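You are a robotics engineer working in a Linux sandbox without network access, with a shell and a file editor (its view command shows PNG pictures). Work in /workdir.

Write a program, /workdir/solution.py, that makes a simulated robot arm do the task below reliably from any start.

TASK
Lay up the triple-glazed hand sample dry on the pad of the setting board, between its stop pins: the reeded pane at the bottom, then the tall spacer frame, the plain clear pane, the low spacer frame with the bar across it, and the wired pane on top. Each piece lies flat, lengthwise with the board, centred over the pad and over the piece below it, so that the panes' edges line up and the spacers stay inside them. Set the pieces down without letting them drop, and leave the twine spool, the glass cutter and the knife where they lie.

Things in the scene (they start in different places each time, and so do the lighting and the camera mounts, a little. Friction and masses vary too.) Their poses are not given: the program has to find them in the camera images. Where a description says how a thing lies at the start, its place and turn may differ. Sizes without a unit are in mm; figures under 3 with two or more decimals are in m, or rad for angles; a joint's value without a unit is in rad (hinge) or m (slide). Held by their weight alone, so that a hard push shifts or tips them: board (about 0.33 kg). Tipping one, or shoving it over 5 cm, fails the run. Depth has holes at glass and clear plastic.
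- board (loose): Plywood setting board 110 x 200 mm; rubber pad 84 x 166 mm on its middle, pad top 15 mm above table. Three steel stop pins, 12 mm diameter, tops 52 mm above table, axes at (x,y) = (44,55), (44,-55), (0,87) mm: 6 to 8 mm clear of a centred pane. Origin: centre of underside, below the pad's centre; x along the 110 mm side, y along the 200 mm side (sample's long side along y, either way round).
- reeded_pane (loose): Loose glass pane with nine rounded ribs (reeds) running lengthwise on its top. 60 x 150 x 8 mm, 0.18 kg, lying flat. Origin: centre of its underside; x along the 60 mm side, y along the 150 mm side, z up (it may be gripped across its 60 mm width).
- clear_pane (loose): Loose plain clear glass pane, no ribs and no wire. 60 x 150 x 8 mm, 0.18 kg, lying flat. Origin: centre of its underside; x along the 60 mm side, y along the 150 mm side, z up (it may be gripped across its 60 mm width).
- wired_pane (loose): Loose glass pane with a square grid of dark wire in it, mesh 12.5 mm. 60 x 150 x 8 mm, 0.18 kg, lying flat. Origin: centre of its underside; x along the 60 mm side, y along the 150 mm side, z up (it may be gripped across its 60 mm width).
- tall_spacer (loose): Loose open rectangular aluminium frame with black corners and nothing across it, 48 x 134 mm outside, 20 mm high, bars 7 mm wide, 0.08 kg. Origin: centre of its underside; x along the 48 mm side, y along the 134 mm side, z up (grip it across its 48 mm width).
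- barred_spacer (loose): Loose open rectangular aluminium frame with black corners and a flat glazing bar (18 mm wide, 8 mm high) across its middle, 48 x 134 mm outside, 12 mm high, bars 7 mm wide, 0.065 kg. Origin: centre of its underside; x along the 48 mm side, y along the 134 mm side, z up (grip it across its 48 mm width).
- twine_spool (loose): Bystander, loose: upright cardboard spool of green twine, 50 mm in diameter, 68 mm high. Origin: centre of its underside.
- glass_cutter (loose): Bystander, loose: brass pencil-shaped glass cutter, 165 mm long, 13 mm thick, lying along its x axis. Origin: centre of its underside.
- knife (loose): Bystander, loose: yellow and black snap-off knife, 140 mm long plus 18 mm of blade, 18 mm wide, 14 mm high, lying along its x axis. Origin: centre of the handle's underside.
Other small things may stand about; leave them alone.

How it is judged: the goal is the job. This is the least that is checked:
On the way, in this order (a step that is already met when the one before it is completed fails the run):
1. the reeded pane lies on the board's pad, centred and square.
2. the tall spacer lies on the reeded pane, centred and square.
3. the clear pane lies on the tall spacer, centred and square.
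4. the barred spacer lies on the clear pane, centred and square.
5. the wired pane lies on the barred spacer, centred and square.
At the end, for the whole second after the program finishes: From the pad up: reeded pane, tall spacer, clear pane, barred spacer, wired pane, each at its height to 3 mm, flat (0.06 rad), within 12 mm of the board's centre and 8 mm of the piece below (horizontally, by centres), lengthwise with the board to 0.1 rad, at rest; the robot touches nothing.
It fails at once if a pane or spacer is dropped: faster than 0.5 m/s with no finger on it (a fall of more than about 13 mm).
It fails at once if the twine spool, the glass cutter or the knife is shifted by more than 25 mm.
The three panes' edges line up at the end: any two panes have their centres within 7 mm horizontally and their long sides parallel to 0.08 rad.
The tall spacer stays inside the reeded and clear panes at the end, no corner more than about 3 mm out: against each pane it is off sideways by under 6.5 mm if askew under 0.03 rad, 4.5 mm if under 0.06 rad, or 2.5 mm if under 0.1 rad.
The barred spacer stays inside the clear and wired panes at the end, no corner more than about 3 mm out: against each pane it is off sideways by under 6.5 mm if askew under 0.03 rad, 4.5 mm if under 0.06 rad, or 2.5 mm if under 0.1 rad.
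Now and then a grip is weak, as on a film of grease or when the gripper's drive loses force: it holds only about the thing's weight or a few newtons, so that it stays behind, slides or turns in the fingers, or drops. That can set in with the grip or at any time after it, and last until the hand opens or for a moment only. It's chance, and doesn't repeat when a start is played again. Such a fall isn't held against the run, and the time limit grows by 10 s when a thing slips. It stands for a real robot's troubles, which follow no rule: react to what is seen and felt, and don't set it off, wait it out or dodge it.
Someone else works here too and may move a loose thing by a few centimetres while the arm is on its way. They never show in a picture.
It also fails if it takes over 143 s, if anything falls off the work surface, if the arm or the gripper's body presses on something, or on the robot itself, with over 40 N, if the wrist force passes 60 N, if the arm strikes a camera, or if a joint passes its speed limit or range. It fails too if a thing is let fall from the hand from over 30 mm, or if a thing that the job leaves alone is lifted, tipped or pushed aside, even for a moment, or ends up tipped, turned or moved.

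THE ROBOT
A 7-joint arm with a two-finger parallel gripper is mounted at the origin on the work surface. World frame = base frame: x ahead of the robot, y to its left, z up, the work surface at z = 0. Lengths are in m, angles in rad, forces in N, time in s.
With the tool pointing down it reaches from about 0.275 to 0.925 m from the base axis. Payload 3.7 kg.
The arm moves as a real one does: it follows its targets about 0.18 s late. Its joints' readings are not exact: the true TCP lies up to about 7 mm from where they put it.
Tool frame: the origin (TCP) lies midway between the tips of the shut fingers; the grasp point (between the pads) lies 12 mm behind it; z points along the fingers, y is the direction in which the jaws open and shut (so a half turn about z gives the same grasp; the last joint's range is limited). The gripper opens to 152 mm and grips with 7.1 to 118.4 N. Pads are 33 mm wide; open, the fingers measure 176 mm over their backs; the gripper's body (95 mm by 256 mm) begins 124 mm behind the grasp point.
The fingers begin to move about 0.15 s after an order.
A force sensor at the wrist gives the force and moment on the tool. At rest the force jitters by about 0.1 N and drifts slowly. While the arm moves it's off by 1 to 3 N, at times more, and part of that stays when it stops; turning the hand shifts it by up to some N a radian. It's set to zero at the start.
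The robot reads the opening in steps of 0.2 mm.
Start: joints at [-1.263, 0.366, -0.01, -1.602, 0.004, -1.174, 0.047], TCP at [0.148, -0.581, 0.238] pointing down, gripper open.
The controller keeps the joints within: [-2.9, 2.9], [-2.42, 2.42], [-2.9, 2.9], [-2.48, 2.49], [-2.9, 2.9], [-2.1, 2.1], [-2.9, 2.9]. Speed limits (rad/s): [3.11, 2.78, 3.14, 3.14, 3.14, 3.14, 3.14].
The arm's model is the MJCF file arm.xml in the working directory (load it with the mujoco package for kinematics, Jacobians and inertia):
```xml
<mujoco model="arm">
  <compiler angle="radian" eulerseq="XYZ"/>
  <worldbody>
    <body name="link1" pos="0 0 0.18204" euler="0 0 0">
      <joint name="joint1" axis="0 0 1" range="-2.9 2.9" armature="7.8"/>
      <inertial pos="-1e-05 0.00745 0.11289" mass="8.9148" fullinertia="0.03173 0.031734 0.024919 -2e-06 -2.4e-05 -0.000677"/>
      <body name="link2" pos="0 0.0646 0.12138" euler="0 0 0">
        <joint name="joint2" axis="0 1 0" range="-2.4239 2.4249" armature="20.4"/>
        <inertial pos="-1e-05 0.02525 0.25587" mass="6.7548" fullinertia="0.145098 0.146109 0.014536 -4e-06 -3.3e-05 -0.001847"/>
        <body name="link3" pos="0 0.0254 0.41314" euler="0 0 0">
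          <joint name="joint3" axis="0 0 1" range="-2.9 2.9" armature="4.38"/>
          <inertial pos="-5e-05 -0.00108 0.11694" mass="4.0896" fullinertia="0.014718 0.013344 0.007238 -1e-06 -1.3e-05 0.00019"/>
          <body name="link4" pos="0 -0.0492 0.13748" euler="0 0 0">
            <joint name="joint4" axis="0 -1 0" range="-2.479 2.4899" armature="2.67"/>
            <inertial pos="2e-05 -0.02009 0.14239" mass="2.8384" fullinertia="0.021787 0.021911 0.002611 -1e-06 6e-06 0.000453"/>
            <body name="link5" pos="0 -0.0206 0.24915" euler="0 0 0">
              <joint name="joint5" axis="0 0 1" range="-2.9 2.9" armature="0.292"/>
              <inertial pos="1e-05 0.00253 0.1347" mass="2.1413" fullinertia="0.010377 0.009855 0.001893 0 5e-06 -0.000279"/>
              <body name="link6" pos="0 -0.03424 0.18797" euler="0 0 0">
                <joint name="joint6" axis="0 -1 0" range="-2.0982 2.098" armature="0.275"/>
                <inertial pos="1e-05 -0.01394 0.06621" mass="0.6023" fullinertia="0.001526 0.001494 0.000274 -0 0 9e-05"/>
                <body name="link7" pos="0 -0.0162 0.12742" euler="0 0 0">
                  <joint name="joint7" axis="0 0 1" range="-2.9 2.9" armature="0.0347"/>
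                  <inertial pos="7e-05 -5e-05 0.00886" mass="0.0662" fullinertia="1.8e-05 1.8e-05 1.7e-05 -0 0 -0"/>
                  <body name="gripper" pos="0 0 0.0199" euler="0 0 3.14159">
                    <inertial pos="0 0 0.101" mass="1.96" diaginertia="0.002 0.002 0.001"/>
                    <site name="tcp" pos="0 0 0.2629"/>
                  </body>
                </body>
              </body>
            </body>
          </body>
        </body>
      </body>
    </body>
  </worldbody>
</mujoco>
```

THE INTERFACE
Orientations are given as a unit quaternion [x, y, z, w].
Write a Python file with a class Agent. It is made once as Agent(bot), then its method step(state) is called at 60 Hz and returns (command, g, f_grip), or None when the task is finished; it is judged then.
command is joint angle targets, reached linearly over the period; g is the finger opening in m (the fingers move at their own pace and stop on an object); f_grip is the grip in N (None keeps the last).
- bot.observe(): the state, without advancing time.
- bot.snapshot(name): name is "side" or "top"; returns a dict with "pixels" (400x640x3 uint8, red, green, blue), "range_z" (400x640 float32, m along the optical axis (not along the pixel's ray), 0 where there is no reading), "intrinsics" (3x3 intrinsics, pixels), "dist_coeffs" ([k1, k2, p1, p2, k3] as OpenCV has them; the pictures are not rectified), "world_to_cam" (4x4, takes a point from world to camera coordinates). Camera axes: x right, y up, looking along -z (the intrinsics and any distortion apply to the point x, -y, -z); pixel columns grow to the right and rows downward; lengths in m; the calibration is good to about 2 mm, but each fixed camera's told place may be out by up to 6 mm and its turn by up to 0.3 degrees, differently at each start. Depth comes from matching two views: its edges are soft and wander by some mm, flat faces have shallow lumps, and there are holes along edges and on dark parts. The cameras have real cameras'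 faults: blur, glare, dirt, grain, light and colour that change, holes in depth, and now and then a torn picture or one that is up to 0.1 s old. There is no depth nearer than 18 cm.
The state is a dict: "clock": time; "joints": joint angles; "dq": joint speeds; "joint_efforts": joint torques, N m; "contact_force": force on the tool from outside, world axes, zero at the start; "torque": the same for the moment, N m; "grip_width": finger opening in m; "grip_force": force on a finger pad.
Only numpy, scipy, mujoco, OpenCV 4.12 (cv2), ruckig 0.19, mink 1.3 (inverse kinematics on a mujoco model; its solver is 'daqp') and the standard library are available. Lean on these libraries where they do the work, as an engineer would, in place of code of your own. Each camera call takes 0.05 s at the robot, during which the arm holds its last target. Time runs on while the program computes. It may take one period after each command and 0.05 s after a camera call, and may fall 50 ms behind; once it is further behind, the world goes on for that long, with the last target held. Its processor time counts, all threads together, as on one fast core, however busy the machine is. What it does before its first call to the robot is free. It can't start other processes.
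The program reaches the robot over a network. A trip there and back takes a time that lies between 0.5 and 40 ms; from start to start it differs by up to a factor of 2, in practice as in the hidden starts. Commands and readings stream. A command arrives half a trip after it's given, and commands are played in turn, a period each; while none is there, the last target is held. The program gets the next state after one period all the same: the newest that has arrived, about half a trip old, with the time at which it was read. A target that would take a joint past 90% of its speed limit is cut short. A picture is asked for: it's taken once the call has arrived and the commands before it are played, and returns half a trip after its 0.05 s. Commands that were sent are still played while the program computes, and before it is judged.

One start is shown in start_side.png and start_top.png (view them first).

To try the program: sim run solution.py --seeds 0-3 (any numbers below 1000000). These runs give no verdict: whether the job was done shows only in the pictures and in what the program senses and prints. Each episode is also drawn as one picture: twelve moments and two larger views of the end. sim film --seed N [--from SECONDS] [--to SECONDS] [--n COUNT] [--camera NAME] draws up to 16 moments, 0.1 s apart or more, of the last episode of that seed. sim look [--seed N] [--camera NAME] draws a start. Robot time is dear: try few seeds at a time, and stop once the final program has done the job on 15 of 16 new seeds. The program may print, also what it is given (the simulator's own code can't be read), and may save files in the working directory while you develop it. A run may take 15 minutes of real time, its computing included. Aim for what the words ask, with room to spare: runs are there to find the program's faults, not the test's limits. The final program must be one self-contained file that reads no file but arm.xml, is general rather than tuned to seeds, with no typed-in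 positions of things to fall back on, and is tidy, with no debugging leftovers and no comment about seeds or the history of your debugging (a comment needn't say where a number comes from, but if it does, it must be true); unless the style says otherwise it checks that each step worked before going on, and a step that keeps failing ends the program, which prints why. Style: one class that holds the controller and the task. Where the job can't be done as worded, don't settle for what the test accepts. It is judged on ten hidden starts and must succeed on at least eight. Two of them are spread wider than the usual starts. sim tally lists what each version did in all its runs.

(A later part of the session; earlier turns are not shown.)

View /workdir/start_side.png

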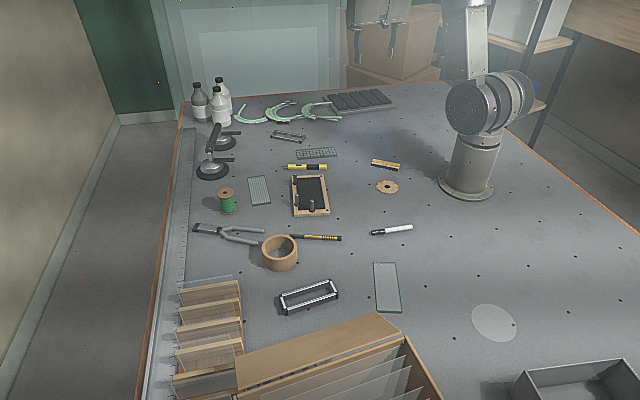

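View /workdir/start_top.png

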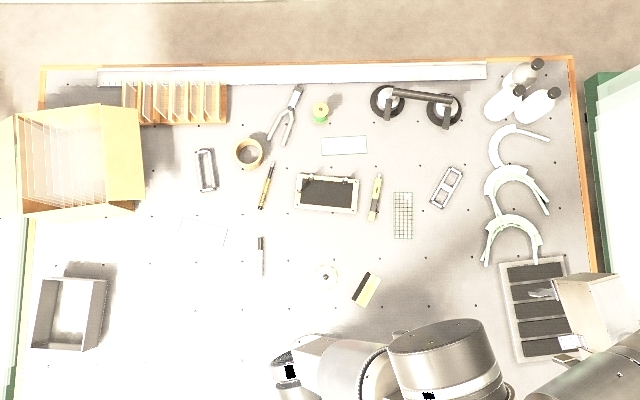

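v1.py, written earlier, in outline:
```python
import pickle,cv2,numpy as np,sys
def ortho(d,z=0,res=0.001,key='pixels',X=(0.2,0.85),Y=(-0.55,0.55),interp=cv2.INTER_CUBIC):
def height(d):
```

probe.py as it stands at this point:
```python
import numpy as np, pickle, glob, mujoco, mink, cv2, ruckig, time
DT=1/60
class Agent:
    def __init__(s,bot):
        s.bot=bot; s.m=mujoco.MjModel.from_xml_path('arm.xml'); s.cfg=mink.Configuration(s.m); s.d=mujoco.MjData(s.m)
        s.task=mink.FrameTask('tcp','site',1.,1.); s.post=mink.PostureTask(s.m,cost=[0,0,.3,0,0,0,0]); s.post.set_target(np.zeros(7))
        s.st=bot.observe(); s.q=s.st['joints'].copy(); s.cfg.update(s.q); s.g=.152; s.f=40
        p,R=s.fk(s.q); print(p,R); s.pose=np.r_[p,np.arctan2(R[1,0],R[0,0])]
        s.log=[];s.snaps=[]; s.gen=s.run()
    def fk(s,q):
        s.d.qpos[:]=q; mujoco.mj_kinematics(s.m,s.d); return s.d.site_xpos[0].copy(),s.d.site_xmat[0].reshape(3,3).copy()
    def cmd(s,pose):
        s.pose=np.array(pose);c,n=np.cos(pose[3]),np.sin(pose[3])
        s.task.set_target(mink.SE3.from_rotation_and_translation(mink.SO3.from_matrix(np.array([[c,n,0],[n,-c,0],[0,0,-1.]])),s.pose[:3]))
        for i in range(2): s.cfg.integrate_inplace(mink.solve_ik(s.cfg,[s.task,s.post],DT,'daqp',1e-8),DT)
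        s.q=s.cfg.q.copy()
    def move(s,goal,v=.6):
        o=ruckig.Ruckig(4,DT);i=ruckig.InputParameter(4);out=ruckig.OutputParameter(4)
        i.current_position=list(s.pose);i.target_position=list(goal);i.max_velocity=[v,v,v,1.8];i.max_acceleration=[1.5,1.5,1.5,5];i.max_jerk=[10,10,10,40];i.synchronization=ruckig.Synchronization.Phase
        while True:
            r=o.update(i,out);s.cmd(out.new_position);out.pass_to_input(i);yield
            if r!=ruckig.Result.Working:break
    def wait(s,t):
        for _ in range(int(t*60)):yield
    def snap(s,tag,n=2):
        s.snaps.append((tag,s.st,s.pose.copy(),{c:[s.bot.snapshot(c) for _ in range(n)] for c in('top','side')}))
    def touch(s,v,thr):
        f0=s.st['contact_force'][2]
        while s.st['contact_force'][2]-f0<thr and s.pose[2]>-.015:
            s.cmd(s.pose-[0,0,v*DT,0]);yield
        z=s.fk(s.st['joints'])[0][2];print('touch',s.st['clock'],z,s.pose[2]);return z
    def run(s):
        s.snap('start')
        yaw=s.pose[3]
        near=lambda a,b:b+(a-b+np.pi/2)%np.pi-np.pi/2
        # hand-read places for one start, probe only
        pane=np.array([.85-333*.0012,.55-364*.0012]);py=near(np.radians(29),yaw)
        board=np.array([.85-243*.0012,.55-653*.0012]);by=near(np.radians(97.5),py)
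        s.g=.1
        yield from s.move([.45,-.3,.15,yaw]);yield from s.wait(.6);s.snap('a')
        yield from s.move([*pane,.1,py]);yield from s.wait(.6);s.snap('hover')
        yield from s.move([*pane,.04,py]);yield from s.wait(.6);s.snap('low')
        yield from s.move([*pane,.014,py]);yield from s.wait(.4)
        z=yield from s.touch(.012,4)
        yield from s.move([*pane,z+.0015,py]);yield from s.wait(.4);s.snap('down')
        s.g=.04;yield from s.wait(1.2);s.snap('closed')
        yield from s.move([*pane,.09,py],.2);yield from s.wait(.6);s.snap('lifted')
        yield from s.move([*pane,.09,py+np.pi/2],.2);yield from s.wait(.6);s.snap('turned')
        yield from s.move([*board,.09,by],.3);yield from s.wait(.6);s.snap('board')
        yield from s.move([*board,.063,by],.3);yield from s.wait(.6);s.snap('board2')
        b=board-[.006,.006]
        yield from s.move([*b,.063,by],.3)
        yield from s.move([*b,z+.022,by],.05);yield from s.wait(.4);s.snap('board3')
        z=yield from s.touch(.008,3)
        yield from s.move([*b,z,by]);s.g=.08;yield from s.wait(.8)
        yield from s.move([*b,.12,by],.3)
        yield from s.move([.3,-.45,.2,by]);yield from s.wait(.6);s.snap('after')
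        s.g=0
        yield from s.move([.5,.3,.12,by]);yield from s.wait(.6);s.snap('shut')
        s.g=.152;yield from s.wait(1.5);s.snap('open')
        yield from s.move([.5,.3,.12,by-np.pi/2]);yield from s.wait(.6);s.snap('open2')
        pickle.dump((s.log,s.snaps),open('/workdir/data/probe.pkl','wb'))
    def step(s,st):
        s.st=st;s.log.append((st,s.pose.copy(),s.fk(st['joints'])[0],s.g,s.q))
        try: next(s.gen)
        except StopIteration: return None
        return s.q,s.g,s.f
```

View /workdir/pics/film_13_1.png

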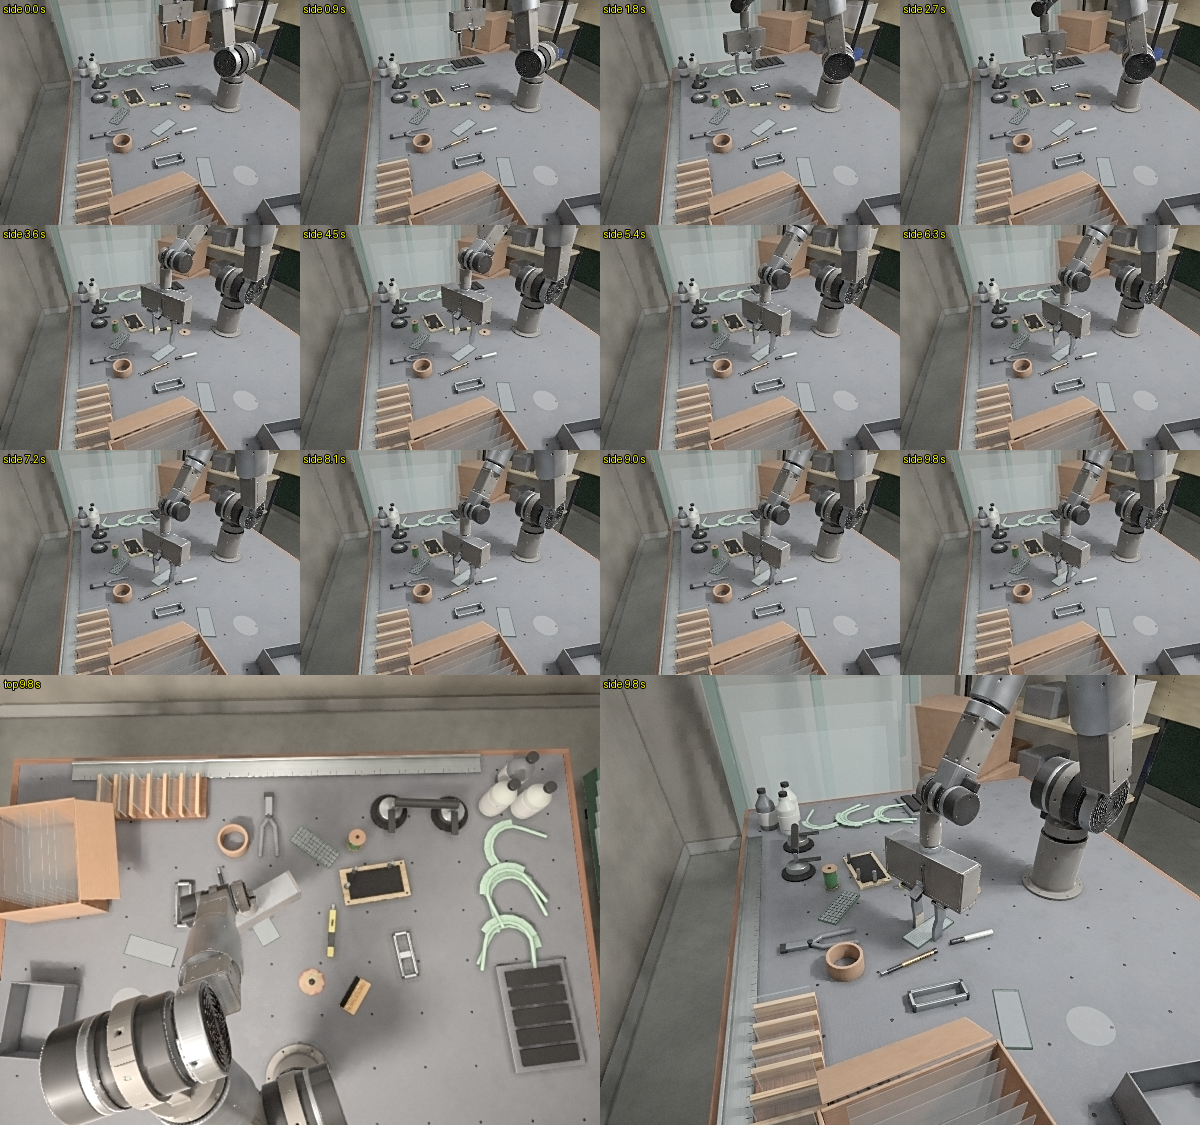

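```bash
cd /workdir; python - <<'E'
s=open('probe.py').read()
a=s.index("        s.g=.1\n"); b=s.index("        pickle.dump")
s=s[:a]+'''        P=[.33,.25]
        yield from s.move([.45,-.2,.2,yaw]);
        yield from s.move([.5,.3,.2,by]);
        for g in (.152,.1,.06,0):
            s.g=g;yield from s.wait(1.2);s.snap('g%g'%g)
        yield from s.move([.5,.3,.2,by-np.pi/2]);yield from s.wait(.6);s.snap('turn0')
        s.g=.1;yield from s.wait(1.2);s.snap('turn.1')
        yield from s.move([*P,.1,by]);
        for g in (0,.048,.06,.08,.1,.12):
            s.g=g;yield from s.move([*P,.013,by],.2);yield from s.wait(.8)
            z=yield from s.touch(.012,4);print(g,s.st['grip_width'])
            yield from s.move([*P,z,by]);yield from s.wait(.4);print(s.st['contact_force'])
            yield from s.move([*P,.02,by],.2)
'''+s[b:]
s=s.replace("z=s.fk(s.st['joints'])[0][2];print","z=s.fk(s.st['joints'])[0][2];print").replace("s.pose[2]>-.015","s.pose[2]>-.03")
open('probe2.py','w').write(s)
E
sim run probe2.py --seeds 1
cat > v4.py <<'E'
from v1 import *
log,snaps=pickle.load(open('data/probe.pkl','rb'))
def proj(d,P):
    T=d['world_to_cam'];c=(T[:3,:3]@P+T[:3,3])*[1,-1,-1]
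    return cv2.projectPoints(c[None],np.zeros(3),np.zeros(3),d['intrinsics'],d['dist_coeffs'])[0].ravel()
for cam in ('side','top'):
  ims=[]
  for tag,st,pose,v in snaps[1:]:
    d=v[cam][0];u,w=proj(d,pose[:3]+[0,0,.06]).astype(int)
    r=75 if cam=='side' else 75
    z=d['range_z'];zc=-(d['world_to_cam']@np.r_[pose[:3],1])[2]
    dc=cv2.applyColorMap(np.clip((z-zc+.25)/.5*255,0,255).astype('u1'),cv2.COLORMAP_JET);dc[z==0]=0
    cr=lambda im:cv2.resize(cv2.getRectSubPix(np.ascontiguousarray(im),(2*r,2*r),(int(u),int(w))),(320,320),interpolation=cv2.INTER_CUBIC)
    ims.append(np.vstack([cr(d['pixels'][...,::-1]),cr(dc)]));cv2.putText(ims[-1],tag,(5,15),0,.5,(0,255,255))
  n=6
  while len(ims)%n: ims.append(ims[0]*0)
  cv2.imwrite('pics/p_%s.png'%cam,np.vstack([np.hstack(ims[i:i+n]) for i in range(0,len(ims),n)]))
E
python v4.py
```

View /workdir/pics/p_side.png

View /workdir/pics/p_top.png

```text
seed 1: ran (37.88 s, 0.05 s of it while the program computed)
  peaks (forces smoothed over 0.04 s; joint_speed as a share of its limit): {'wrist_N': 59.77, 'joint_speed': 0.56}
  printed:
    [ 0.14828215 -0.58086231  0.23775615] [[ 2.47304787e-01 -9.68937685e-01 -3.24369628e-04]
     [-9.68936526e-01 -2.47304993e-01  1.49995402e-03]
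     [-1.53358021e-03 -5.66522296e-05 -9.99998822e-01]]
    touch 17.1667 -0.003364438062929853 -0.005800000000000003
    0 0.00046
    [-6.82983663 -0.58137999 59.53487591]
    touch 20.8333 -0.003198193893606427 -0.005600000000000003
    0.048 0.04807
    [-8.6738576  3.8694531 55.4938406]
    touch 24.5 -0.003203735909422911 -0.005600000000000005
    0.06 0.06003
    [-4.29545041  0.08508579 55.56546442]
    touch 28.1667 -0.0031797354529419786 -0.005600000000000009
    0.08 0.08004
    [-2.93668442  0.35034496 55.84448571]
    touch 31.8333 -0.003120406682691035 -0.005600000000000003
    0.1 0.10005
    [-2.03401021  1.32523663 54.53220829]
    touch 35.4833 -0.0030184668244894186 -0.005400000000000011
    0.12 0.12006
    [-0.56448786  1.88238387 50.64055592]
seed 1 drawn, picture: /workdir/pics/film_14_1.png
1 run
```

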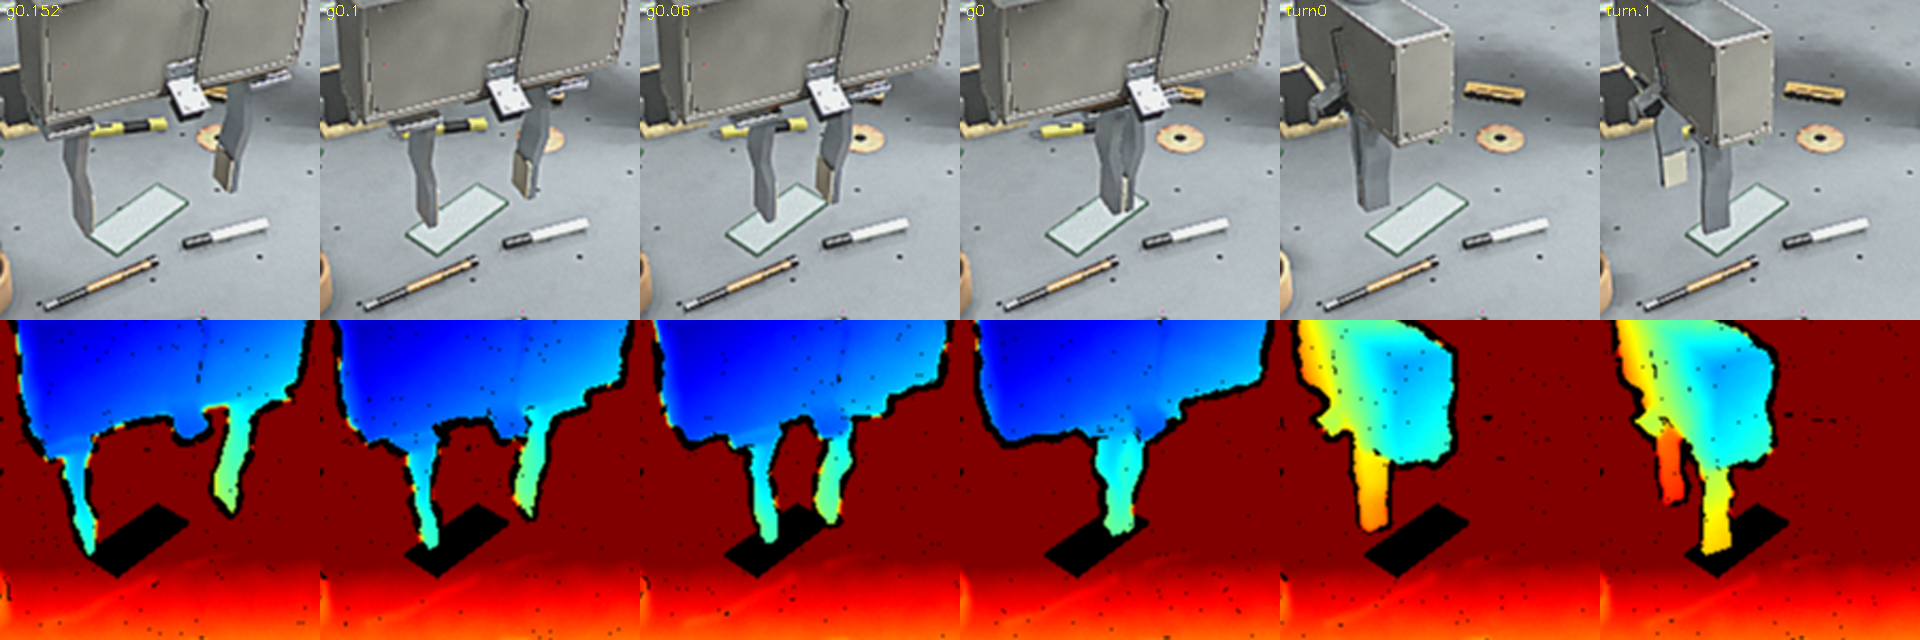

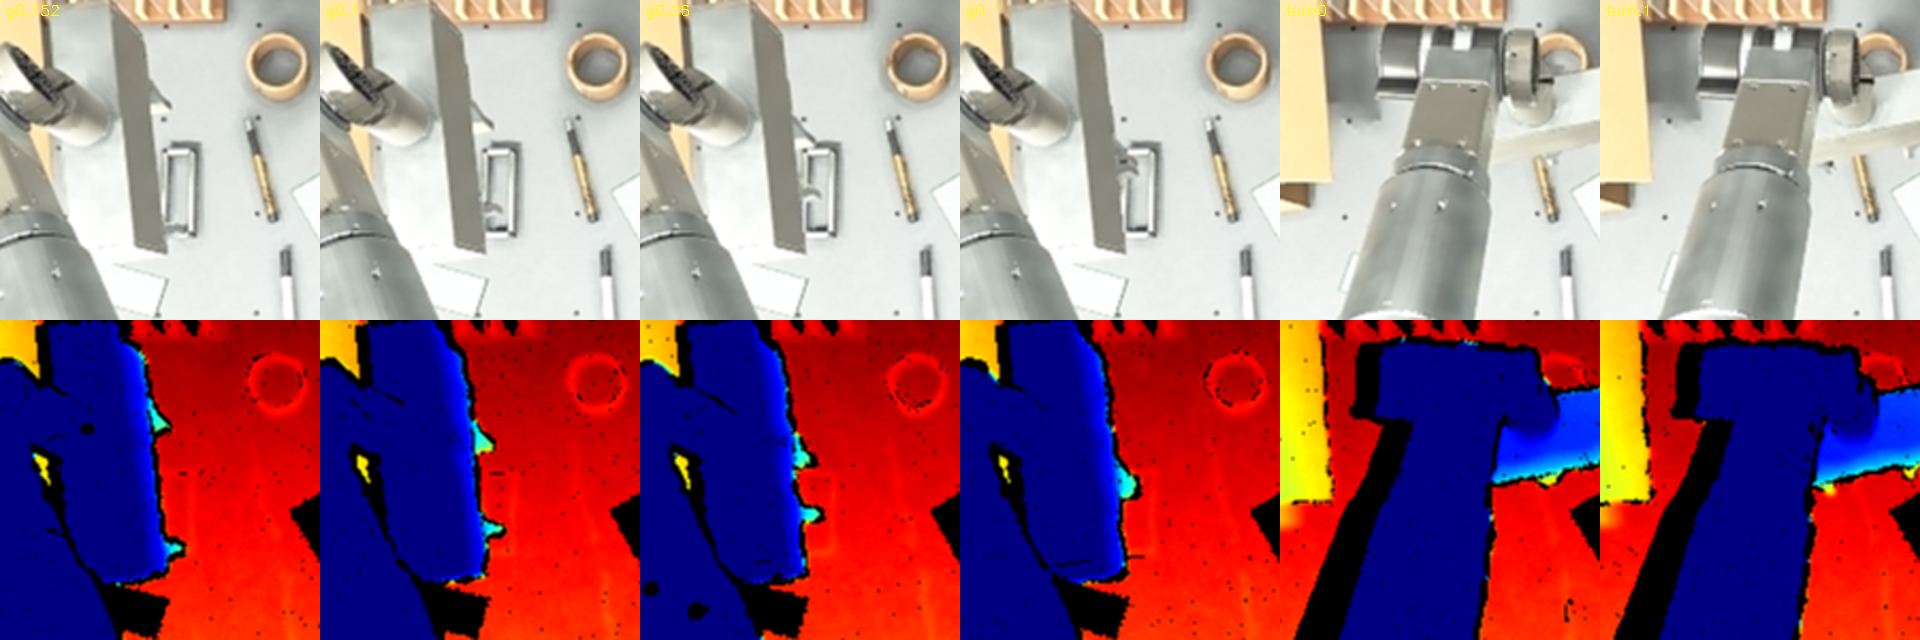

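```bash
cd /workdir; cat > l1.py <<'E'
import pickle,numpy as np
np.set_printoptions(precision=3,suppress=True,linewidth=200)
log,snaps=pickle.load(open('data/probe.pkl','rb'))
for st,pose,p,g,q in log:
    t=st['clock']
    if 23.9<t<25.4 : print('%.3f'%t,'%.2f'%(pose[2]*1e3),(p-[.33,.25,0])*1e3,st['contact_force'],st['torque'])
print()
for st,pose,p,g,q in log[:700:8]:
    print('%.3f'%st['clock'],pose,(p-pose[:3])*1e3,st['contact_force'],st['torque'],g,'%.4f %.1f'%(st['grip_width'],st['grip_force']))
E
python l1.py
```

```text
23.917 1.40 [0.472 0.105 3.858] [ 0.012 -0.254  0.041] [-0.013  0.01   0.004]
23.933 1.20 [0.451 0.075 3.655] [ 0.251 -0.021 -0.128] [-0.017  0.009 -0.003]
23.950 1.00 [0.429 0.056 3.449] [0.221 0.603 0.076] [-0.015  0.009 -0.002]
23.967 0.80 [0.404 0.034 3.237] [0.51  0.637 0.27 ] [-0.016  0.014  0.009]
23.983 0.60 [0.376 0.018 3.033] [0.425 0.661 0.124] [-0.015  0.016 -0.003]
24.000 0.40 [ 0.363 -0.001  2.828] [0.303 0.831 0.034] [-0.015  0.009 -0.003]
24.017 0.20 [ 0.336 -0.016  2.618] [ 0.188  0.569 -0.219] [-0.021  0.014 -0.   ]
24.033 -0.00 [ 0.329 -0.028  2.418] [0.445 0.254 0.036] [-0.011  0.007 -0.   ]
24.050 -0.20 [ 0.319 -0.04   2.21 ] [ 0.033  0.308 -0.077] [-0.011  0.009  0.001]
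24.067 -0.40 [ 0.305 -0.051  2.012] [-0.005  0.248 -0.157] [-0.016  0.013  0.004]
24.083 -0.60 [ 0.285 -0.062  1.803] [-0.009  0.035 -0.163] [-0.013  0.013 -0.001]
24.100 -0.80 [ 0.278 -0.076  1.6  ] [-0.287 -0.13   0.044] [-0.014  0.013  0.002]
24.117 -1.00 [ 0.265 -0.086  1.398] [ 0.02   0.002 -0.136] [-0.012  0.006 -0.004]
24.133 -1.20 [ 0.261 -0.09   1.197] [-0.261  0.154  0.34 ] [-0.012  0.013 -0.004]
24.150 -1.40 [ 0.258 -0.093  0.995] [-0.141  0.128  0.256] [-0.014  0.014 -0.   ]
24.167 -1.60 [ 0.248 -0.1    0.79 ] [-0.148  0.278  0.191] [-0.02   0.015  0.003]
24.183 -1.80 [ 0.243 -0.106  0.59 ] [-0.137  0.093  0.534] [-0.017  0.016 -0.004]
24.200 -2.00 [ 0.232 -0.11   0.385] [-0.096  0.049  0.615] [-0.017  0.017  0.002]
24.217 -2.20 [ 0.227 -0.117  0.185] [-0.215  0.369  0.316] [-0.009  0.008  0.   ]
24.233 -2.40 [ 0.222 -0.117 -0.014] [-0.129  0.198  0.162] [-0.018  0.011  0.002]
24.250 -2.60 [ 0.217 -0.129 -0.216] [0.205 0.018 0.551] [-0.016  0.018 -0.001]
24.267 -2.80 [ 0.209 -0.126 -0.42 ] [ 0.189 -0.012  0.478] [-0.014  0.015  0.002]
24.283 -3.00 [ 0.202 -0.13  -0.623] [ 0.189 -0.053  0.297] [-0.02   0.017  0.   ]
24.300 -3.20 [ 0.202 -0.137 -0.823] [ 0.358 -0.085  0.417] [-0.022  0.017 -0.005]
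24.317 -3.40 [ 0.192 -0.139 -1.026] [ 0.19  -0.454  0.25 ] [-0.025  0.013  0.001]
24.333 -3.60 [ 0.192 -0.146 -1.228] [ 0.118 -0.409  0.207] [-0.018  0.013  0.001]
24.350 -3.80 [ 0.194 -0.145 -1.428] [-0.028 -0.456  0.396] [-0.02   0.012 -0.005]
24.367 -4.00 [ 0.187 -0.153 -1.628] [ 0.135  0.065 -0.032] [-0.015  0.015 -0.001]
24.383 -4.20 [ 0.188 -0.148 -1.826] [-0.118  0.125 -0.152] [-0.012  0.01  -0.003]
24.400 -4.40 [ 0.187 -0.148 -2.027] [ 0.065  0.105 -0.217] [-0.014  0.01  -0.007]
24.417 -4.60 [ 0.184 -0.153 -2.226] [ 0.01   0.172 -0.027] [-0.019  0.015  0.001]
24.433 -4.80 [ 0.177 -0.154 -2.428] [-0.073  0.018 -0.004] [-0.014  0.012 -0.004]
24.450 -5.00 [ 0.187 -0.149 -2.629] [-0.019  0.08   0.368] [-0.024  0.012 -0.005]
24.467 -5.20 [ 0.178 -0.157 -2.827] [0.078 0.066 0.142] [-0.02   0.022  0.006]
24.483 -5.40 [ 0.173 -0.148 -3.031] [ 0.377  0.254 -0.018] [-0.014  0.015 -0.002]
24.500 -5.60 [ 0.177 -0.165 -3.204] [-0.243  0.181 11.017] [-0.053  0.596 -0.013]
24.517 -5.59 [ 0.179 -0.166 -3.318] [-0.591  0.617 21.659] [-0.028  1.034 -0.018]
24.533 -5.54 [ 0.172 -0.175 -3.428] [-0.762  1.039 31.096] [ 0.026  1.373 -0.025]
24.550 -5.39 [ 0.174 -0.191 -3.498] [-1.528  1.027 39.522] [ 0.061  1.597 -0.016]
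24.567 -5.12 [ 0.177 -0.177 -3.553] [-2.765  0.689 46.824] [ 0.006  1.796 -0.01 ]
24.583 -4.77 [ 0.173 -0.179 -3.595] [-3.209  0.788 51.665] [-0.001  1.952 -0.013]
24.600 -4.37 [ 0.185 -0.187 -3.623] [-3.852  0.507 54.523] [-0.052  2.046 -0.008]
24.617 -3.97 [ 0.178 -0.188 -3.645] [-4.162  0.355 56.311] [-0.09   2.133 -0.011]
24.633 -3.63 [ 0.19  -0.183 -3.654] [-4.3    0.254 56.828] [-0.132  2.164 -0.011]
24.650 -3.38 [ 0.185 -0.182 -3.662] [-4.379  0.287 56.103] [-0.148  2.143 -0.01 ]
24.667 -3.25 [ 0.187 -0.179 -3.661] [-4.288  0.068 55.721] [-0.154  2.121 -0.012]
24.683 -3.21 [ 0.184 -0.175 -3.661] [-4.268  0.094 55.739] [-0.152  2.126 -0.009]
24.700 -3.20 [ 0.191 -0.174 -3.656] [-4.299  0.159 55.669] [-0.151  2.117 -0.016]
24.717 -3.20 [ 0.189 -0.182 -3.662] [-4.249  0.289 55.645] [-0.147  2.126 -0.014]
24.733 -3.20 [ 0.182 -0.185 -3.664] [-4.147  0.194 55.545] [-0.153  2.116 -0.01 ]
24.750 -3.20 [ 0.195 -0.166 -3.654] [-4.238  0.202 55.544] [-0.149  2.118 -0.011]
24.767 -3.20 [ 0.192 -0.172 -3.66 ] [-4.221  0.046 55.633] [-0.155  2.117 -0.021]
24.783 -3.20 [ 0.196 -0.175 -3.656] [-4.267  0.316 55.537] [-0.148  2.124 -0.008]
24.800 -3.20 [ 0.195 -0.174 -3.656] [-4.286  0.187 55.509] [-0.153  2.115 -0.016]
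24.817 -3.20 [ 0.187 -0.176 -3.662] [-4.31   0.14  55.651] [-0.147  2.118 -0.014]
24.833 -3.20 [ 0.183 -0.18  -3.664] [-4.357  0.176 55.635] [-0.149  2.115 -0.011]
24.850 -3.20 [ 0.188 -0.172 -3.657] [-4.039 -0.011 55.652] [-0.146  2.118 -0.009]
24.867 -3.20 [ 0.194 -0.187 -3.662] [-4.286  0.173 55.65 ] [-0.15   2.115 -0.014]
24.883 -3.20 [ 0.187 -0.176 -3.662] [-4.263  0.03  55.618] [-0.148  2.115 -0.009]
24.900 -3.20 [ 0.191 -0.177 -3.659] [-4.364  0.234 55.419] [-0.147  2.117 -0.011]
24.917 -3.20 [ 0.193 -0.18  -3.66 ] [-4.302  0.177 55.605] [-0.154  2.116 -0.01 ]
24.933 -3.20 [ 0.191 -0.184 -3.66 ] [-4.353  0.22  55.57 ] [-0.152  2.116 -0.01 ]
24.950 -3.20 [ 0.188 -0.179 -3.661] [-4.324  0.118 55.662] [-0.15   2.114 -0.008]
24.967 -3.20 [ 0.191 -0.18  -3.662] [-4.27   0.131 55.63 ] [-0.144  2.121 -0.011]
24.983 -3.20 [ 0.189 -0.178 -3.66 ] [-4.307  0.188 55.492] [-0.152  2.118 -0.016]
25.000 -3.20 [ 0.187 -0.175 -3.661] [-4.212  0.003 55.599] [-0.147  2.117 -0.014]
25.017 -3.20 [ 0.185 -0.181 -3.661] [-4.235  0.032 55.586] [-0.146  2.114 -0.008]
25.033 -3.20 [ 0.186 -0.18  -3.662] [-4.23   0.139 55.585] [-0.147  2.116 -0.011]
25.050 -3.20 [ 0.181 -0.185 -3.663] [-4.33   0.087 55.585] [-0.154  2.115 -0.009]
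25.067 -3.20 [ 0.188 -0.177 -3.659] [-4.24  -0.005 55.537] [-0.152  2.119 -0.015]
25.083 -3.20 [ 0.189 -0.176 -3.661] [-4.066  0.23  55.651] [-0.146  2.119 -0.014]
25.100 -3.20 [ 0.189 -0.178 -3.661] [-4.295  0.085 55.565] [-0.155  2.119 -0.008]
25.117 -3.20 [ 0.186 -0.184 -3.663] [-4.33   0.017 55.613] [-0.149  2.117 -0.009]
25.133 -3.14 [ 0.195 -0.173 -3.659] [-4.458  0.256 55.633] [-0.146  2.118 -0.01 ]
25.150 -3.00 [ 0.189 -0.179 -3.66 ] [-4.327  0.016 55.617] [-0.147  2.114 -0.015]
25.167 -2.71 [ 0.191 -0.178 -3.66 ] [-4.337  0.079 55.637] [-0.149  2.118 -0.021]
25.183 -2.24 [ 0.192 -0.183 -3.663] [-4.32   0.156 55.577] [-0.151  2.117 -0.012]
25.200 -1.54 [ 0.189 -0.179 -3.661] [-4.245  0.084 55.58 ] [-0.152  2.116 -0.014]
25.217 -0.56 [ 0.188 -0.175 -3.657] [-4.256  0.218 55.57 ] [-0.143  2.118 -0.017]
25.233 0.67 [ 0.189 -0.182 -3.658] [-4.307  0.123 55.469] [-0.156  2.119 -0.016]
25.250 2.12 [ 0.197 -0.179 -3.662] [-4.153  0.106 55.599] [-0.149  2.114 -0.016]
25.267 3.73 [ 0.192 -0.168 -3.658] [-4.186 -0.058 55.704] [-0.151  2.116 -0.008]
25.283 5.47 [ 0.194 -0.178 -3.658] [-4.043  0.097 55.583] [-0.146  2.118 -0.008]
25.300 7.28 [ 0.187 -0.174 -3.659] [-4.293  0.123 55.601] [-0.147  2.119 -0.017]
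25.317 9.12 [ 0.182 -0.183 -3.665] [-4.144  0.135 55.608] [-0.153  2.12  -0.011]
25.333 10.94 [ 0.19  -0.18  -3.654] [-3.493  0.498 53.959] [-0.021  1.894 -0.017]
25.350 12.69 [ 0.18  -0.182 -3.615] [-0.168  1.952 40.25 ] [ 0.403  0.798 -0.032]
25.367 14.34 [ 0.162 -0.19  -3.52 ] [ 2.966  3.035 19.874] [ 0.718 -0.304 -0.033]
25.383 15.82 [ 0.088 -0.235 -3.341] [ 4.794  4.087 -0.064] [ 0.522 -0.662 -0.034]

0.000 [ 0.148 -0.581  0.238 -1.321] [0. 0. 0.] [0. 0. 0.] [ 0.002 -0.005  0.001] 0.152 0.1525 0.0
0.425 [ 0.151 -0.577  0.237 -1.321] [-3.119 -3.946  0.394] [-0.497  0.009 -0.035] [-0.003  0.052 -0.003] 0.152 0.1525 0.0
0.558 [ 0.171 -0.552  0.235 -1.321] [-20.535 -27.086   2.579] [ 0.999 -0.575  1.085] [-0.116 -0.05   0.012] 0.152 0.1520 0.0
0.692 [ 0.212 -0.5    0.23  -1.321] [-53.5   -64.055   5.164] [-2.657 -2.063 -1.337] [-0.289  0.303 -0.005] 0.152 0.1520 0.0
0.825 [ 0.271 -0.426  0.222 -1.321] [ -81.906 -100.843    8.956] [-3.174 -2.959 -0.419] [-0.306  0.273  0.008] 0.152 0.1520 0.0
0.958 [ 0.334 -0.346  0.214 -1.321] [ -93.564 -120.079   11.911] [ 0.898 -1.953 -1.447] [-0.168  0.139 -0.004] 0.152 0.1520 0.0
1.092 [ 0.392 -0.273  0.207 -1.321] [ -88.653 -118.452   13.134] [-2.494  1.269  0.279] [-0.007 -0.004  0.003] 0.152 0.1520 0.0
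1.225 [ 0.43  -0.225  0.202 -1.321] [-66.733 -92.377  11.176] [0.109 2.11  0.203] [ 0.193 -0.167 -0.005] 0.152 0.1520 0.0
1.358 [ 0.448 -0.203  0.2   -1.321] [-37.407 -53.702  10.245] [4.105 2.654 1.706] [ 0.282 -0.302  0.001] 0.152 0.1520 0.0
1.492 [ 0.45  -0.2    0.2   -1.321] [-16.274 -17.614   5.476] [1.716 3.47  0.196] [ 0.315 -0.183  0.011] 0.152 0.1520 0.0
1.625 [ 0.45  -0.196  0.2   -1.322] [-8.726 -6.711  2.133] [-0.216  2.21  -0.828] [0.157 0.001 0.005] 0.152 0.1520 0.0
1.758 [ 0.453 -0.171  0.2   -1.328] [ -6.22  -27.604   1.194] [-0.492 -1.537 -0.074] [-0.154 -0.008 -0.002] 0.152 0.1520 0.0
1.892 [ 0.458 -0.119  0.2   -1.34 ] [ -4.407 -65.475   1.074] [ 0.235 -3.085  2.625] [-0.34  -0.066  0.002] 0.152 0.1520 0.0
2.025 [ 0.466 -0.045  0.2   -1.358] [  -5.473 -101.907   -1.244] [-0.841 -2.94  -1.273] [-0.321  0.046  0.003] 0.152 0.1520 0.0
2.158 [ 0.474  0.035  0.2   -1.377] [  -5.656 -119.503   -0.854] [ 1.773  0.14  -1.229] [-0.169  0.02  -0.004] 0.152 0.1520 0.0
2.292 [ 0.482  0.115  0.2   -1.396] [  -6.732 -123.587   -0.363] [4.042 0.823 1.654] [-0.002 -0.19   0.005] 0.152 0.1520 0.0
2.425 [ 0.489  0.193  0.2   -1.415] [  -6.581 -122.598    1.392] [ 0.227 -1.195  0.53 ] [-0.012 -0.054  0.002] 0.152 0.1520 0.0
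2.558 [ 0.495  0.255  0.2   -1.429] [  -4.31  -104.749    1.964] [ 0.359  2.783 -2.035] [ 0.09   0.013 -0.001] 0.152 0.1520 0.0
2.692 [ 0.499  0.29   0.2   -1.437] [ -1.905 -69.828   1.142] [0.363 1.478 1.306] [ 0.255 -0.005  0.003] 0.152 0.1520 0.0
2.825 [ 0.5   0.3   0.2  -1.44] [  0.174 -31.163  -0.032] [0.008 2.619 0.823] [0.302 0.006 0.004] 0.152 0.1520 0.0
2.958 [ 0.5   0.3   0.2  -1.44] [ 0.916 -8.001 -0.633] [-1.106  1.726 -0.045] [0.209 0.007 0.008] 0.152 0.1520 0.0
3.092 [ 0.5   0.3   0.2  -1.44] [ 0.54  -2.216  0.05 ] [-0.146  0.717 -0.375] [ 0.037  0.019 -0.001] 0.152 0.1520 0.0
3.225 [ 0.5   0.3   0.2  -1.44] [ 0.656 -1.165  0.695] [ 0.395  0.171 -0.025] [-0.011  0.018  0.007] 0.152 0.1520 0.0
3.358 [ 0.5   0.3   0.2  -1.44] [ 0.526 -0.723  0.558] [-0.346  0.221 -0.097] [-0.011  0.015 -0.   ] 0.152 0.1520 0.0
3.492 [ 0.5   0.3   0.2  -1.44] [ 0.261 -0.301  0.227] [ 0.071  0.074 -0.13 ] [-0.007  0.012 -0.002] 0.152 0.1520 0.0
3.625 [ 0.5   0.3   0.2  -1.44] [0.053 0.041 0.056] [ 0.238  0.223 -0.182] [-0.007  0.009  0.001] 0.152 0.1520 0.0
3.758 [ 0.5   0.3   0.2  -1.44] [-0.064  0.23  -0.001] [ 0.178  0.216 -0.356] [-0.01   0.007 -0.001] 0.152 0.1520 0.0
3.892 [ 0.5   0.3   0.2  -1.44] [-0.118  0.315 -0.018] [ 0.187  0.271 -0.179] [-0.009  0.012  0.003] 0.152 0.1520 0.0
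4.025 [ 0.5   0.3   0.2  -1.44] [-0.137  0.339 -0.02 ] [-0.118  0.218 -0.133] [-0.014  0.019 -0.005] 0.152 0.1520 0.0
4.467 [ 0.5   0.3   0.2  -1.44] [-0.139  0.33  -0.02 ] [ 0.092  0.462 -0.279] [-0.01   0.013  0.004] 0.1 0.1520 0.0
4.600 [ 0.5   0.3   0.2  -1.44] [-0.14   0.337 -0.028] [ 0.246  0.356 -0.428] [-0.01   0.01  -0.003] 0.1 0.1504 0.0
4.733 [ 0.5   0.3   0.2  -1.44] [-0.137  0.33  -0.024] [ 0.086  0.27  -0.318] [-0.007  0.014 -0.004] 0.1 0.1256 0.0
4.867 [ 0.5   0.3   0.2  -1.44] [-0.142  0.331 -0.021] [ 0.227  0.325 -0.238] [-0.009  0.017  0.001] 0.1 0.1026 0.0
5.000 [ 0.5   0.3   0.2  -1.44] [-0.135  0.331 -0.021] [ 0.01   0.259 -0.192] [-0.006  0.008 -0.002] 0.1 0.1001 0.0
5.133 [ 0.5   0.3   0.2  -1.44] [-0.139  0.338 -0.021] [ 0.216  0.461 -0.187] [-0.006  0.014  0.004] 0.1 0.1001 0.0
5.267 [ 0.5   0.3   0.2  -1.44] [-0.137  0.331 -0.021] [-0.011  0.49  -0.159] [-0.009  0.016 -0.005] 0.1 0.1001 0.0
5.400 [ 0.5   0.3   0.2  -1.44] [-0.135  0.328 -0.026] [ 0.05   0.26  -0.214] [-0.009  0.009 -0.001] 0.1 0.1001 0.0
5.533 [ 0.5   0.3   0.2  -1.44] [-0.133  0.334 -0.012] [ 0.151  0.345 -0.003] [-0.003  0.017  0.003] 0.1 0.1001 0.0
5.975 [ 0.5   0.3   0.2  -1.44] [-0.133  0.333 -0.019] [-0.032  0.41  -0.147] [-0.011  0.014  0.002] 0.06 0.1001 0.0
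6.108 [ 0.5   0.3   0.2  -1.44] [-0.141  0.33  -0.021] [-0.005  0.363 -0.21 ] [-0.003  0.016 -0.005] 0.06 0.0984 0.0
6.242 [ 0.5   0.3   0.2  -1.44] [-0.137  0.334 -0.024] [ 0.088  0.247 -0.254] [-0.01   0.015  0.   ] 0.06 0.0736 0.0
6.375 [ 0.5   0.3   0.2  -1.44] [-0.137  0.337 -0.017] [-0.054  0.474 -0.1  ] [-0.002  0.009 -0.001] 0.06 0.0610 0.0
6.508 [ 0.5   0.3   0.2  -1.44] [-0.133  0.332 -0.018] [ 0.172  0.344 -0.096] [-0.006  0.016 -0.003] 0.06 0.0600 0.0
6.642 [ 0.5   0.3   0.2  -1.44] [-0.138  0.331 -0.025] [-0.046  0.341 -0.121] [-0.008  0.009  0.001] 0.06 0.0600 0.0
6.775 [ 0.5   0.3   0.2  -1.44] [-0.139  0.338 -0.025] [ 0.096  0.353 -0.104] [-0.008  0.012 -0.   ] 0.06 0.0600 0.0
6.908 [ 0.5   0.3   0.2  -1.44] [-0.145  0.326 -0.029] [ 0.011  0.305 -0.062] [-0.     0.01  -0.002] 0.06 0.0600 0.0
7.042 [ 0.5   0.3   0.2  -1.44] [-0.145  0.328 -0.025] [ 0.011  0.404 -0.175] [-0.009  0.011  0.002] 0.06 0.0600 0.0
7.483 [ 0.5   0.3   0.2  -1.44] [-0.132  0.329 -0.021] [-0.011  0.43  -0.135] [-0.008  0.012 -0.   ] 0 0.0600 0.0
7.617 [ 0.5   0.3   0.2  -1.44] [-0.14   0.327 -0.024] [-0.073  0.467 -0.362] [-0.009  0.009 -0.007] 0 0.0584 0.0
7.750 [ 0.5   0.3   0.2  -1.44] [-0.144  0.333 -0.025] [ 0.027  0.169 -0.144] [-0.007  0.012 -0.004] 0 0.0336 0.0
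7.883 [ 0.5   0.3   0.2  -1.44] [-0.139  0.338 -0.019] [-0.023  0.296 -0.068] [-0.002  0.016  0.006] 0 0.0057 0.0
8.017 [ 0.5   0.3   0.2  -1.44] [-0.138  0.335 -0.022] [0.024 0.35  0.008] [-0.006  0.011 -0.002] 0 0.0005 0.0
8.150 [ 0.5   0.3   0.2  -1.44] [-0.137  0.335 -0.014] [-0.011  0.374 -0.049] [-0.005  0.014 -0.003] 0 0.0005 0.0
8.283 [ 0.5   0.3   0.2  -1.44] [-0.143  0.329 -0.021] [-0.008  0.405 -0.175] [-0.01   0.011  0.005] 0 0.0005 0.0
8.417 [ 0.5   0.3   0.2  -1.44] [-0.136  0.331 -0.021] [ 0.036  0.29  -0.075] [-0.007  0.008  0.003] 0 0.0005 0.0
8.550 [ 0.5   0.3   0.2  -1.44] [-0.141  0.337 -0.024] [ 0.079  0.43  -0.007] [-0.006  0.012  0.008] 0 0.0005 0.0
8.983 [ 0.5    0.3    0.2   -1.442] [-0.14   0.334 -0.017] [-0.043  0.456 -0.142] [-0.01   0.011  0.005] 0 0.0005 0.0
9.117 [ 0.5   0.3   0.2  -1.49] [-0.132  0.332 -0.014] [-0.072  0.205  0.031] [-0.006  0.006 -0.   ] 0 0.0005 0.0
9.250 [ 0.5    0.3    0.2   -1.627] [-0.141  0.335 -0.021] [0.541 0.359 0.338] [-0.014  0.011  0.01 ] 0 0.0005 0.0
9.383 [ 0.5    0.3    0.2   -1.843] [-0.15   0.334 -0.028] [-1.138 -0.266 -0.061] [-0.009  0.019  0.014] 0 0.0005 0.0
9.517 [ 0.5    0.3    0.2   -2.083] [-0.144  0.329 -0.029] [-0.65   0.111  0.044] [-0.008  0.019  0.006] 0 0.0005 0.0
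9.650 [ 0.5    0.3    0.2   -2.323] [-0.138  0.333 -0.022] [ 0.121 -0.865  0.004] [-0.014  0.017 -0.002] 0 0.0005 0.0
9.783 [ 0.5    0.3    0.2   -2.563] [ 1.927 -1.757  0.252] [-1.801  1.125  2.163] [ 0.185  0.169 -0.003] 0 0.0005 0.0
9.917 [ 0.5   0.3   0.2  -2.79] [ 13.573 -24.554  -5.166] [-2.139  2.813  2.138] [ 0.157  0.133 -0.002] 0 0.0005 0.0
10.050 [ 0.5    0.3    0.2   -2.942] [ 31.476 -66.124 -26.075] [ 2.843 -1.683  2.035] [-0.4   -0.071 -0.011] 0 0.0005 0.0
10.183 [ 0.5    0.3    0.2   -3.006] [ 41.614 -97.986 -54.232] [ 0.607 -1.104  1.861] [-0.433 -0.166 -0.042] 0 0.0005 0.0
10.317 [ 0.5    0.3    0.2   -3.011] [  38.999 -113.584  -77.132] [ 0.552 -2.587 -1.778] [-0.379  0.011 -0.011] 0 0.0005 0.0
10.450 [ 0.5    0.3    0.2   -3.011] [  37.67  -117.072  -85.547] [-0.468  0.046  0.281] [-0.262 -0.004 -0.007] 0 0.0005 0.0
10.583 [ 0.5    0.3    0.2   -3.011] [  36.591 -117.065  -87.438] [-0.421  0.558 -0.147] [-0.218  0.003 -0.01 ] 0 0.0005 0.0
10.717 [ 0.5    0.3    0.2   -3.011] [  35.859 -117.544  -88.258] [-0.738  0.069 -0.017] [-0.233  0.007 -0.001] 0 0.0005 0.0
10.850 [ 0.5    0.3    0.2   -3.011] [  35.49  -117.97   -88.632] [-0.596  0.474  0.198] [-0.233  0.    -0.004] 0 0.0005 0.0
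11.292 [ 0.5    0.3    0.2   -3.011] [  34.891 -118.534  -89.994] [-0.254  0.064  0.019] [-0.229 -0.001  0.001] 0.1 0.0005 0.0
11.425 [ 0.5    0.3    0.2   -3.011] [  34.911 -118.578  -89.996] [-0.25   0.189  0.011] [-0.227 -0.003 -0.005] 0.1 0.0067 0.0
11.558 [ 0.5    0.3    0.2   -3.011] [  34.898 -118.583  -90.004] [-0.341  0.056  0.039] [-0.232 -0.     0.004] 0.1 0.0340 0.0
11.692 [ 0.5    0.3    0.2   -3.011] [  34.895 -118.597  -90.01 ] [-0.445  0.08   0.046] [-0.23  -0.002 -0.001] 0.1 0.0642 0.0
11.825 [ 0.5    0.3    0.2   -3.011] [  34.888 -118.589  -90.015] [-0.368 -0.001 -0.091] [-0.228 -0.005  0.002] 0.1 0.0931 0.0
11.958 [ 0.5    0.3    0.2   -3.011] [  34.902 -118.592  -90.01 ] [-0.445  0.068  0.028] [-0.231  0.002 -0.001] 0.1 0.0996 0.0
12.092 [ 0.5    0.3    0.2   -3.011] [  34.893 -118.586  -90.011] [-0.308  0.021 -0.01 ] [-0.236  0.002 -0.001] 0.1 0.1001 0.0
12.225 [ 0.5    0.3    0.2   -3.011] [  34.897 -118.596  -90.013] [-0.364 -0.037  0.063] [-0.23  -0.004 -0.005] 0.1 0.1001 0.0
12.358 [ 0.5    0.3    0.2   -3.011] [  34.889 -118.591  -90.013] [-0.327  0.228 -0.069] [-0.231 -0.004 -0.003] 0.1 0.1001 0.0
12.800 [ 0.499  0.3    0.2   -3.004] [  35.612 -118.381  -89.592] [-0.285  0.121  0.076] [-0.233  0.     0.004] 0.1 0.1001 0.0
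12.933 [ 0.492  0.298  0.195 -2.934] [  43.139 -116.172  -85.157] [-0.457  0.131 -0.003] [-0.228  0.003 -0.   ] 0.1 0.1001 0.0
13.067 [ 0.475  0.293  0.185 -2.776] [  58.573 -108.142  -73.167] [ 0.541 -0.982 -1.543] [-0.367 -0.135 -0.031] 0.1 0.1001 0.0
13.200 [ 0.45   0.285  0.17  -2.547] [ 71.992 -87.27  -45.288] [ 1.308 -0.994  0.888] [-0.335 -0.226 -0.038] 0.1 0.1001 0.0
13.333 [ 0.424  0.278  0.155 -2.307] [ 71.826 -55.22  -12.873] [ 4.069 -0.326  0.843] [-0.222 -0.354 -0.022] 0.1 0.1001 0.0
13.467 [ 0.398  0.27   0.14  -2.067] [ 55.112 -18.848   9.701] [-1.449 -0.997  2.396] [ 0.068 -0.041  0.016] 0.1 0.1001 0.0
13.600 [ 0.372  0.262  0.125 -1.827] [41.773  6.126 18.09 ] [-2.312  1.128  0.233] [0.268 0.152 0.003] 0.1 0.1001 0.0
13.733 [ 0.349  0.256  0.111 -1.615] [35.935  8.915 17.559] [-0.189  0.452 -0.054] [0.016 0.033 0.001] 0.1 0.1001 0.0
```

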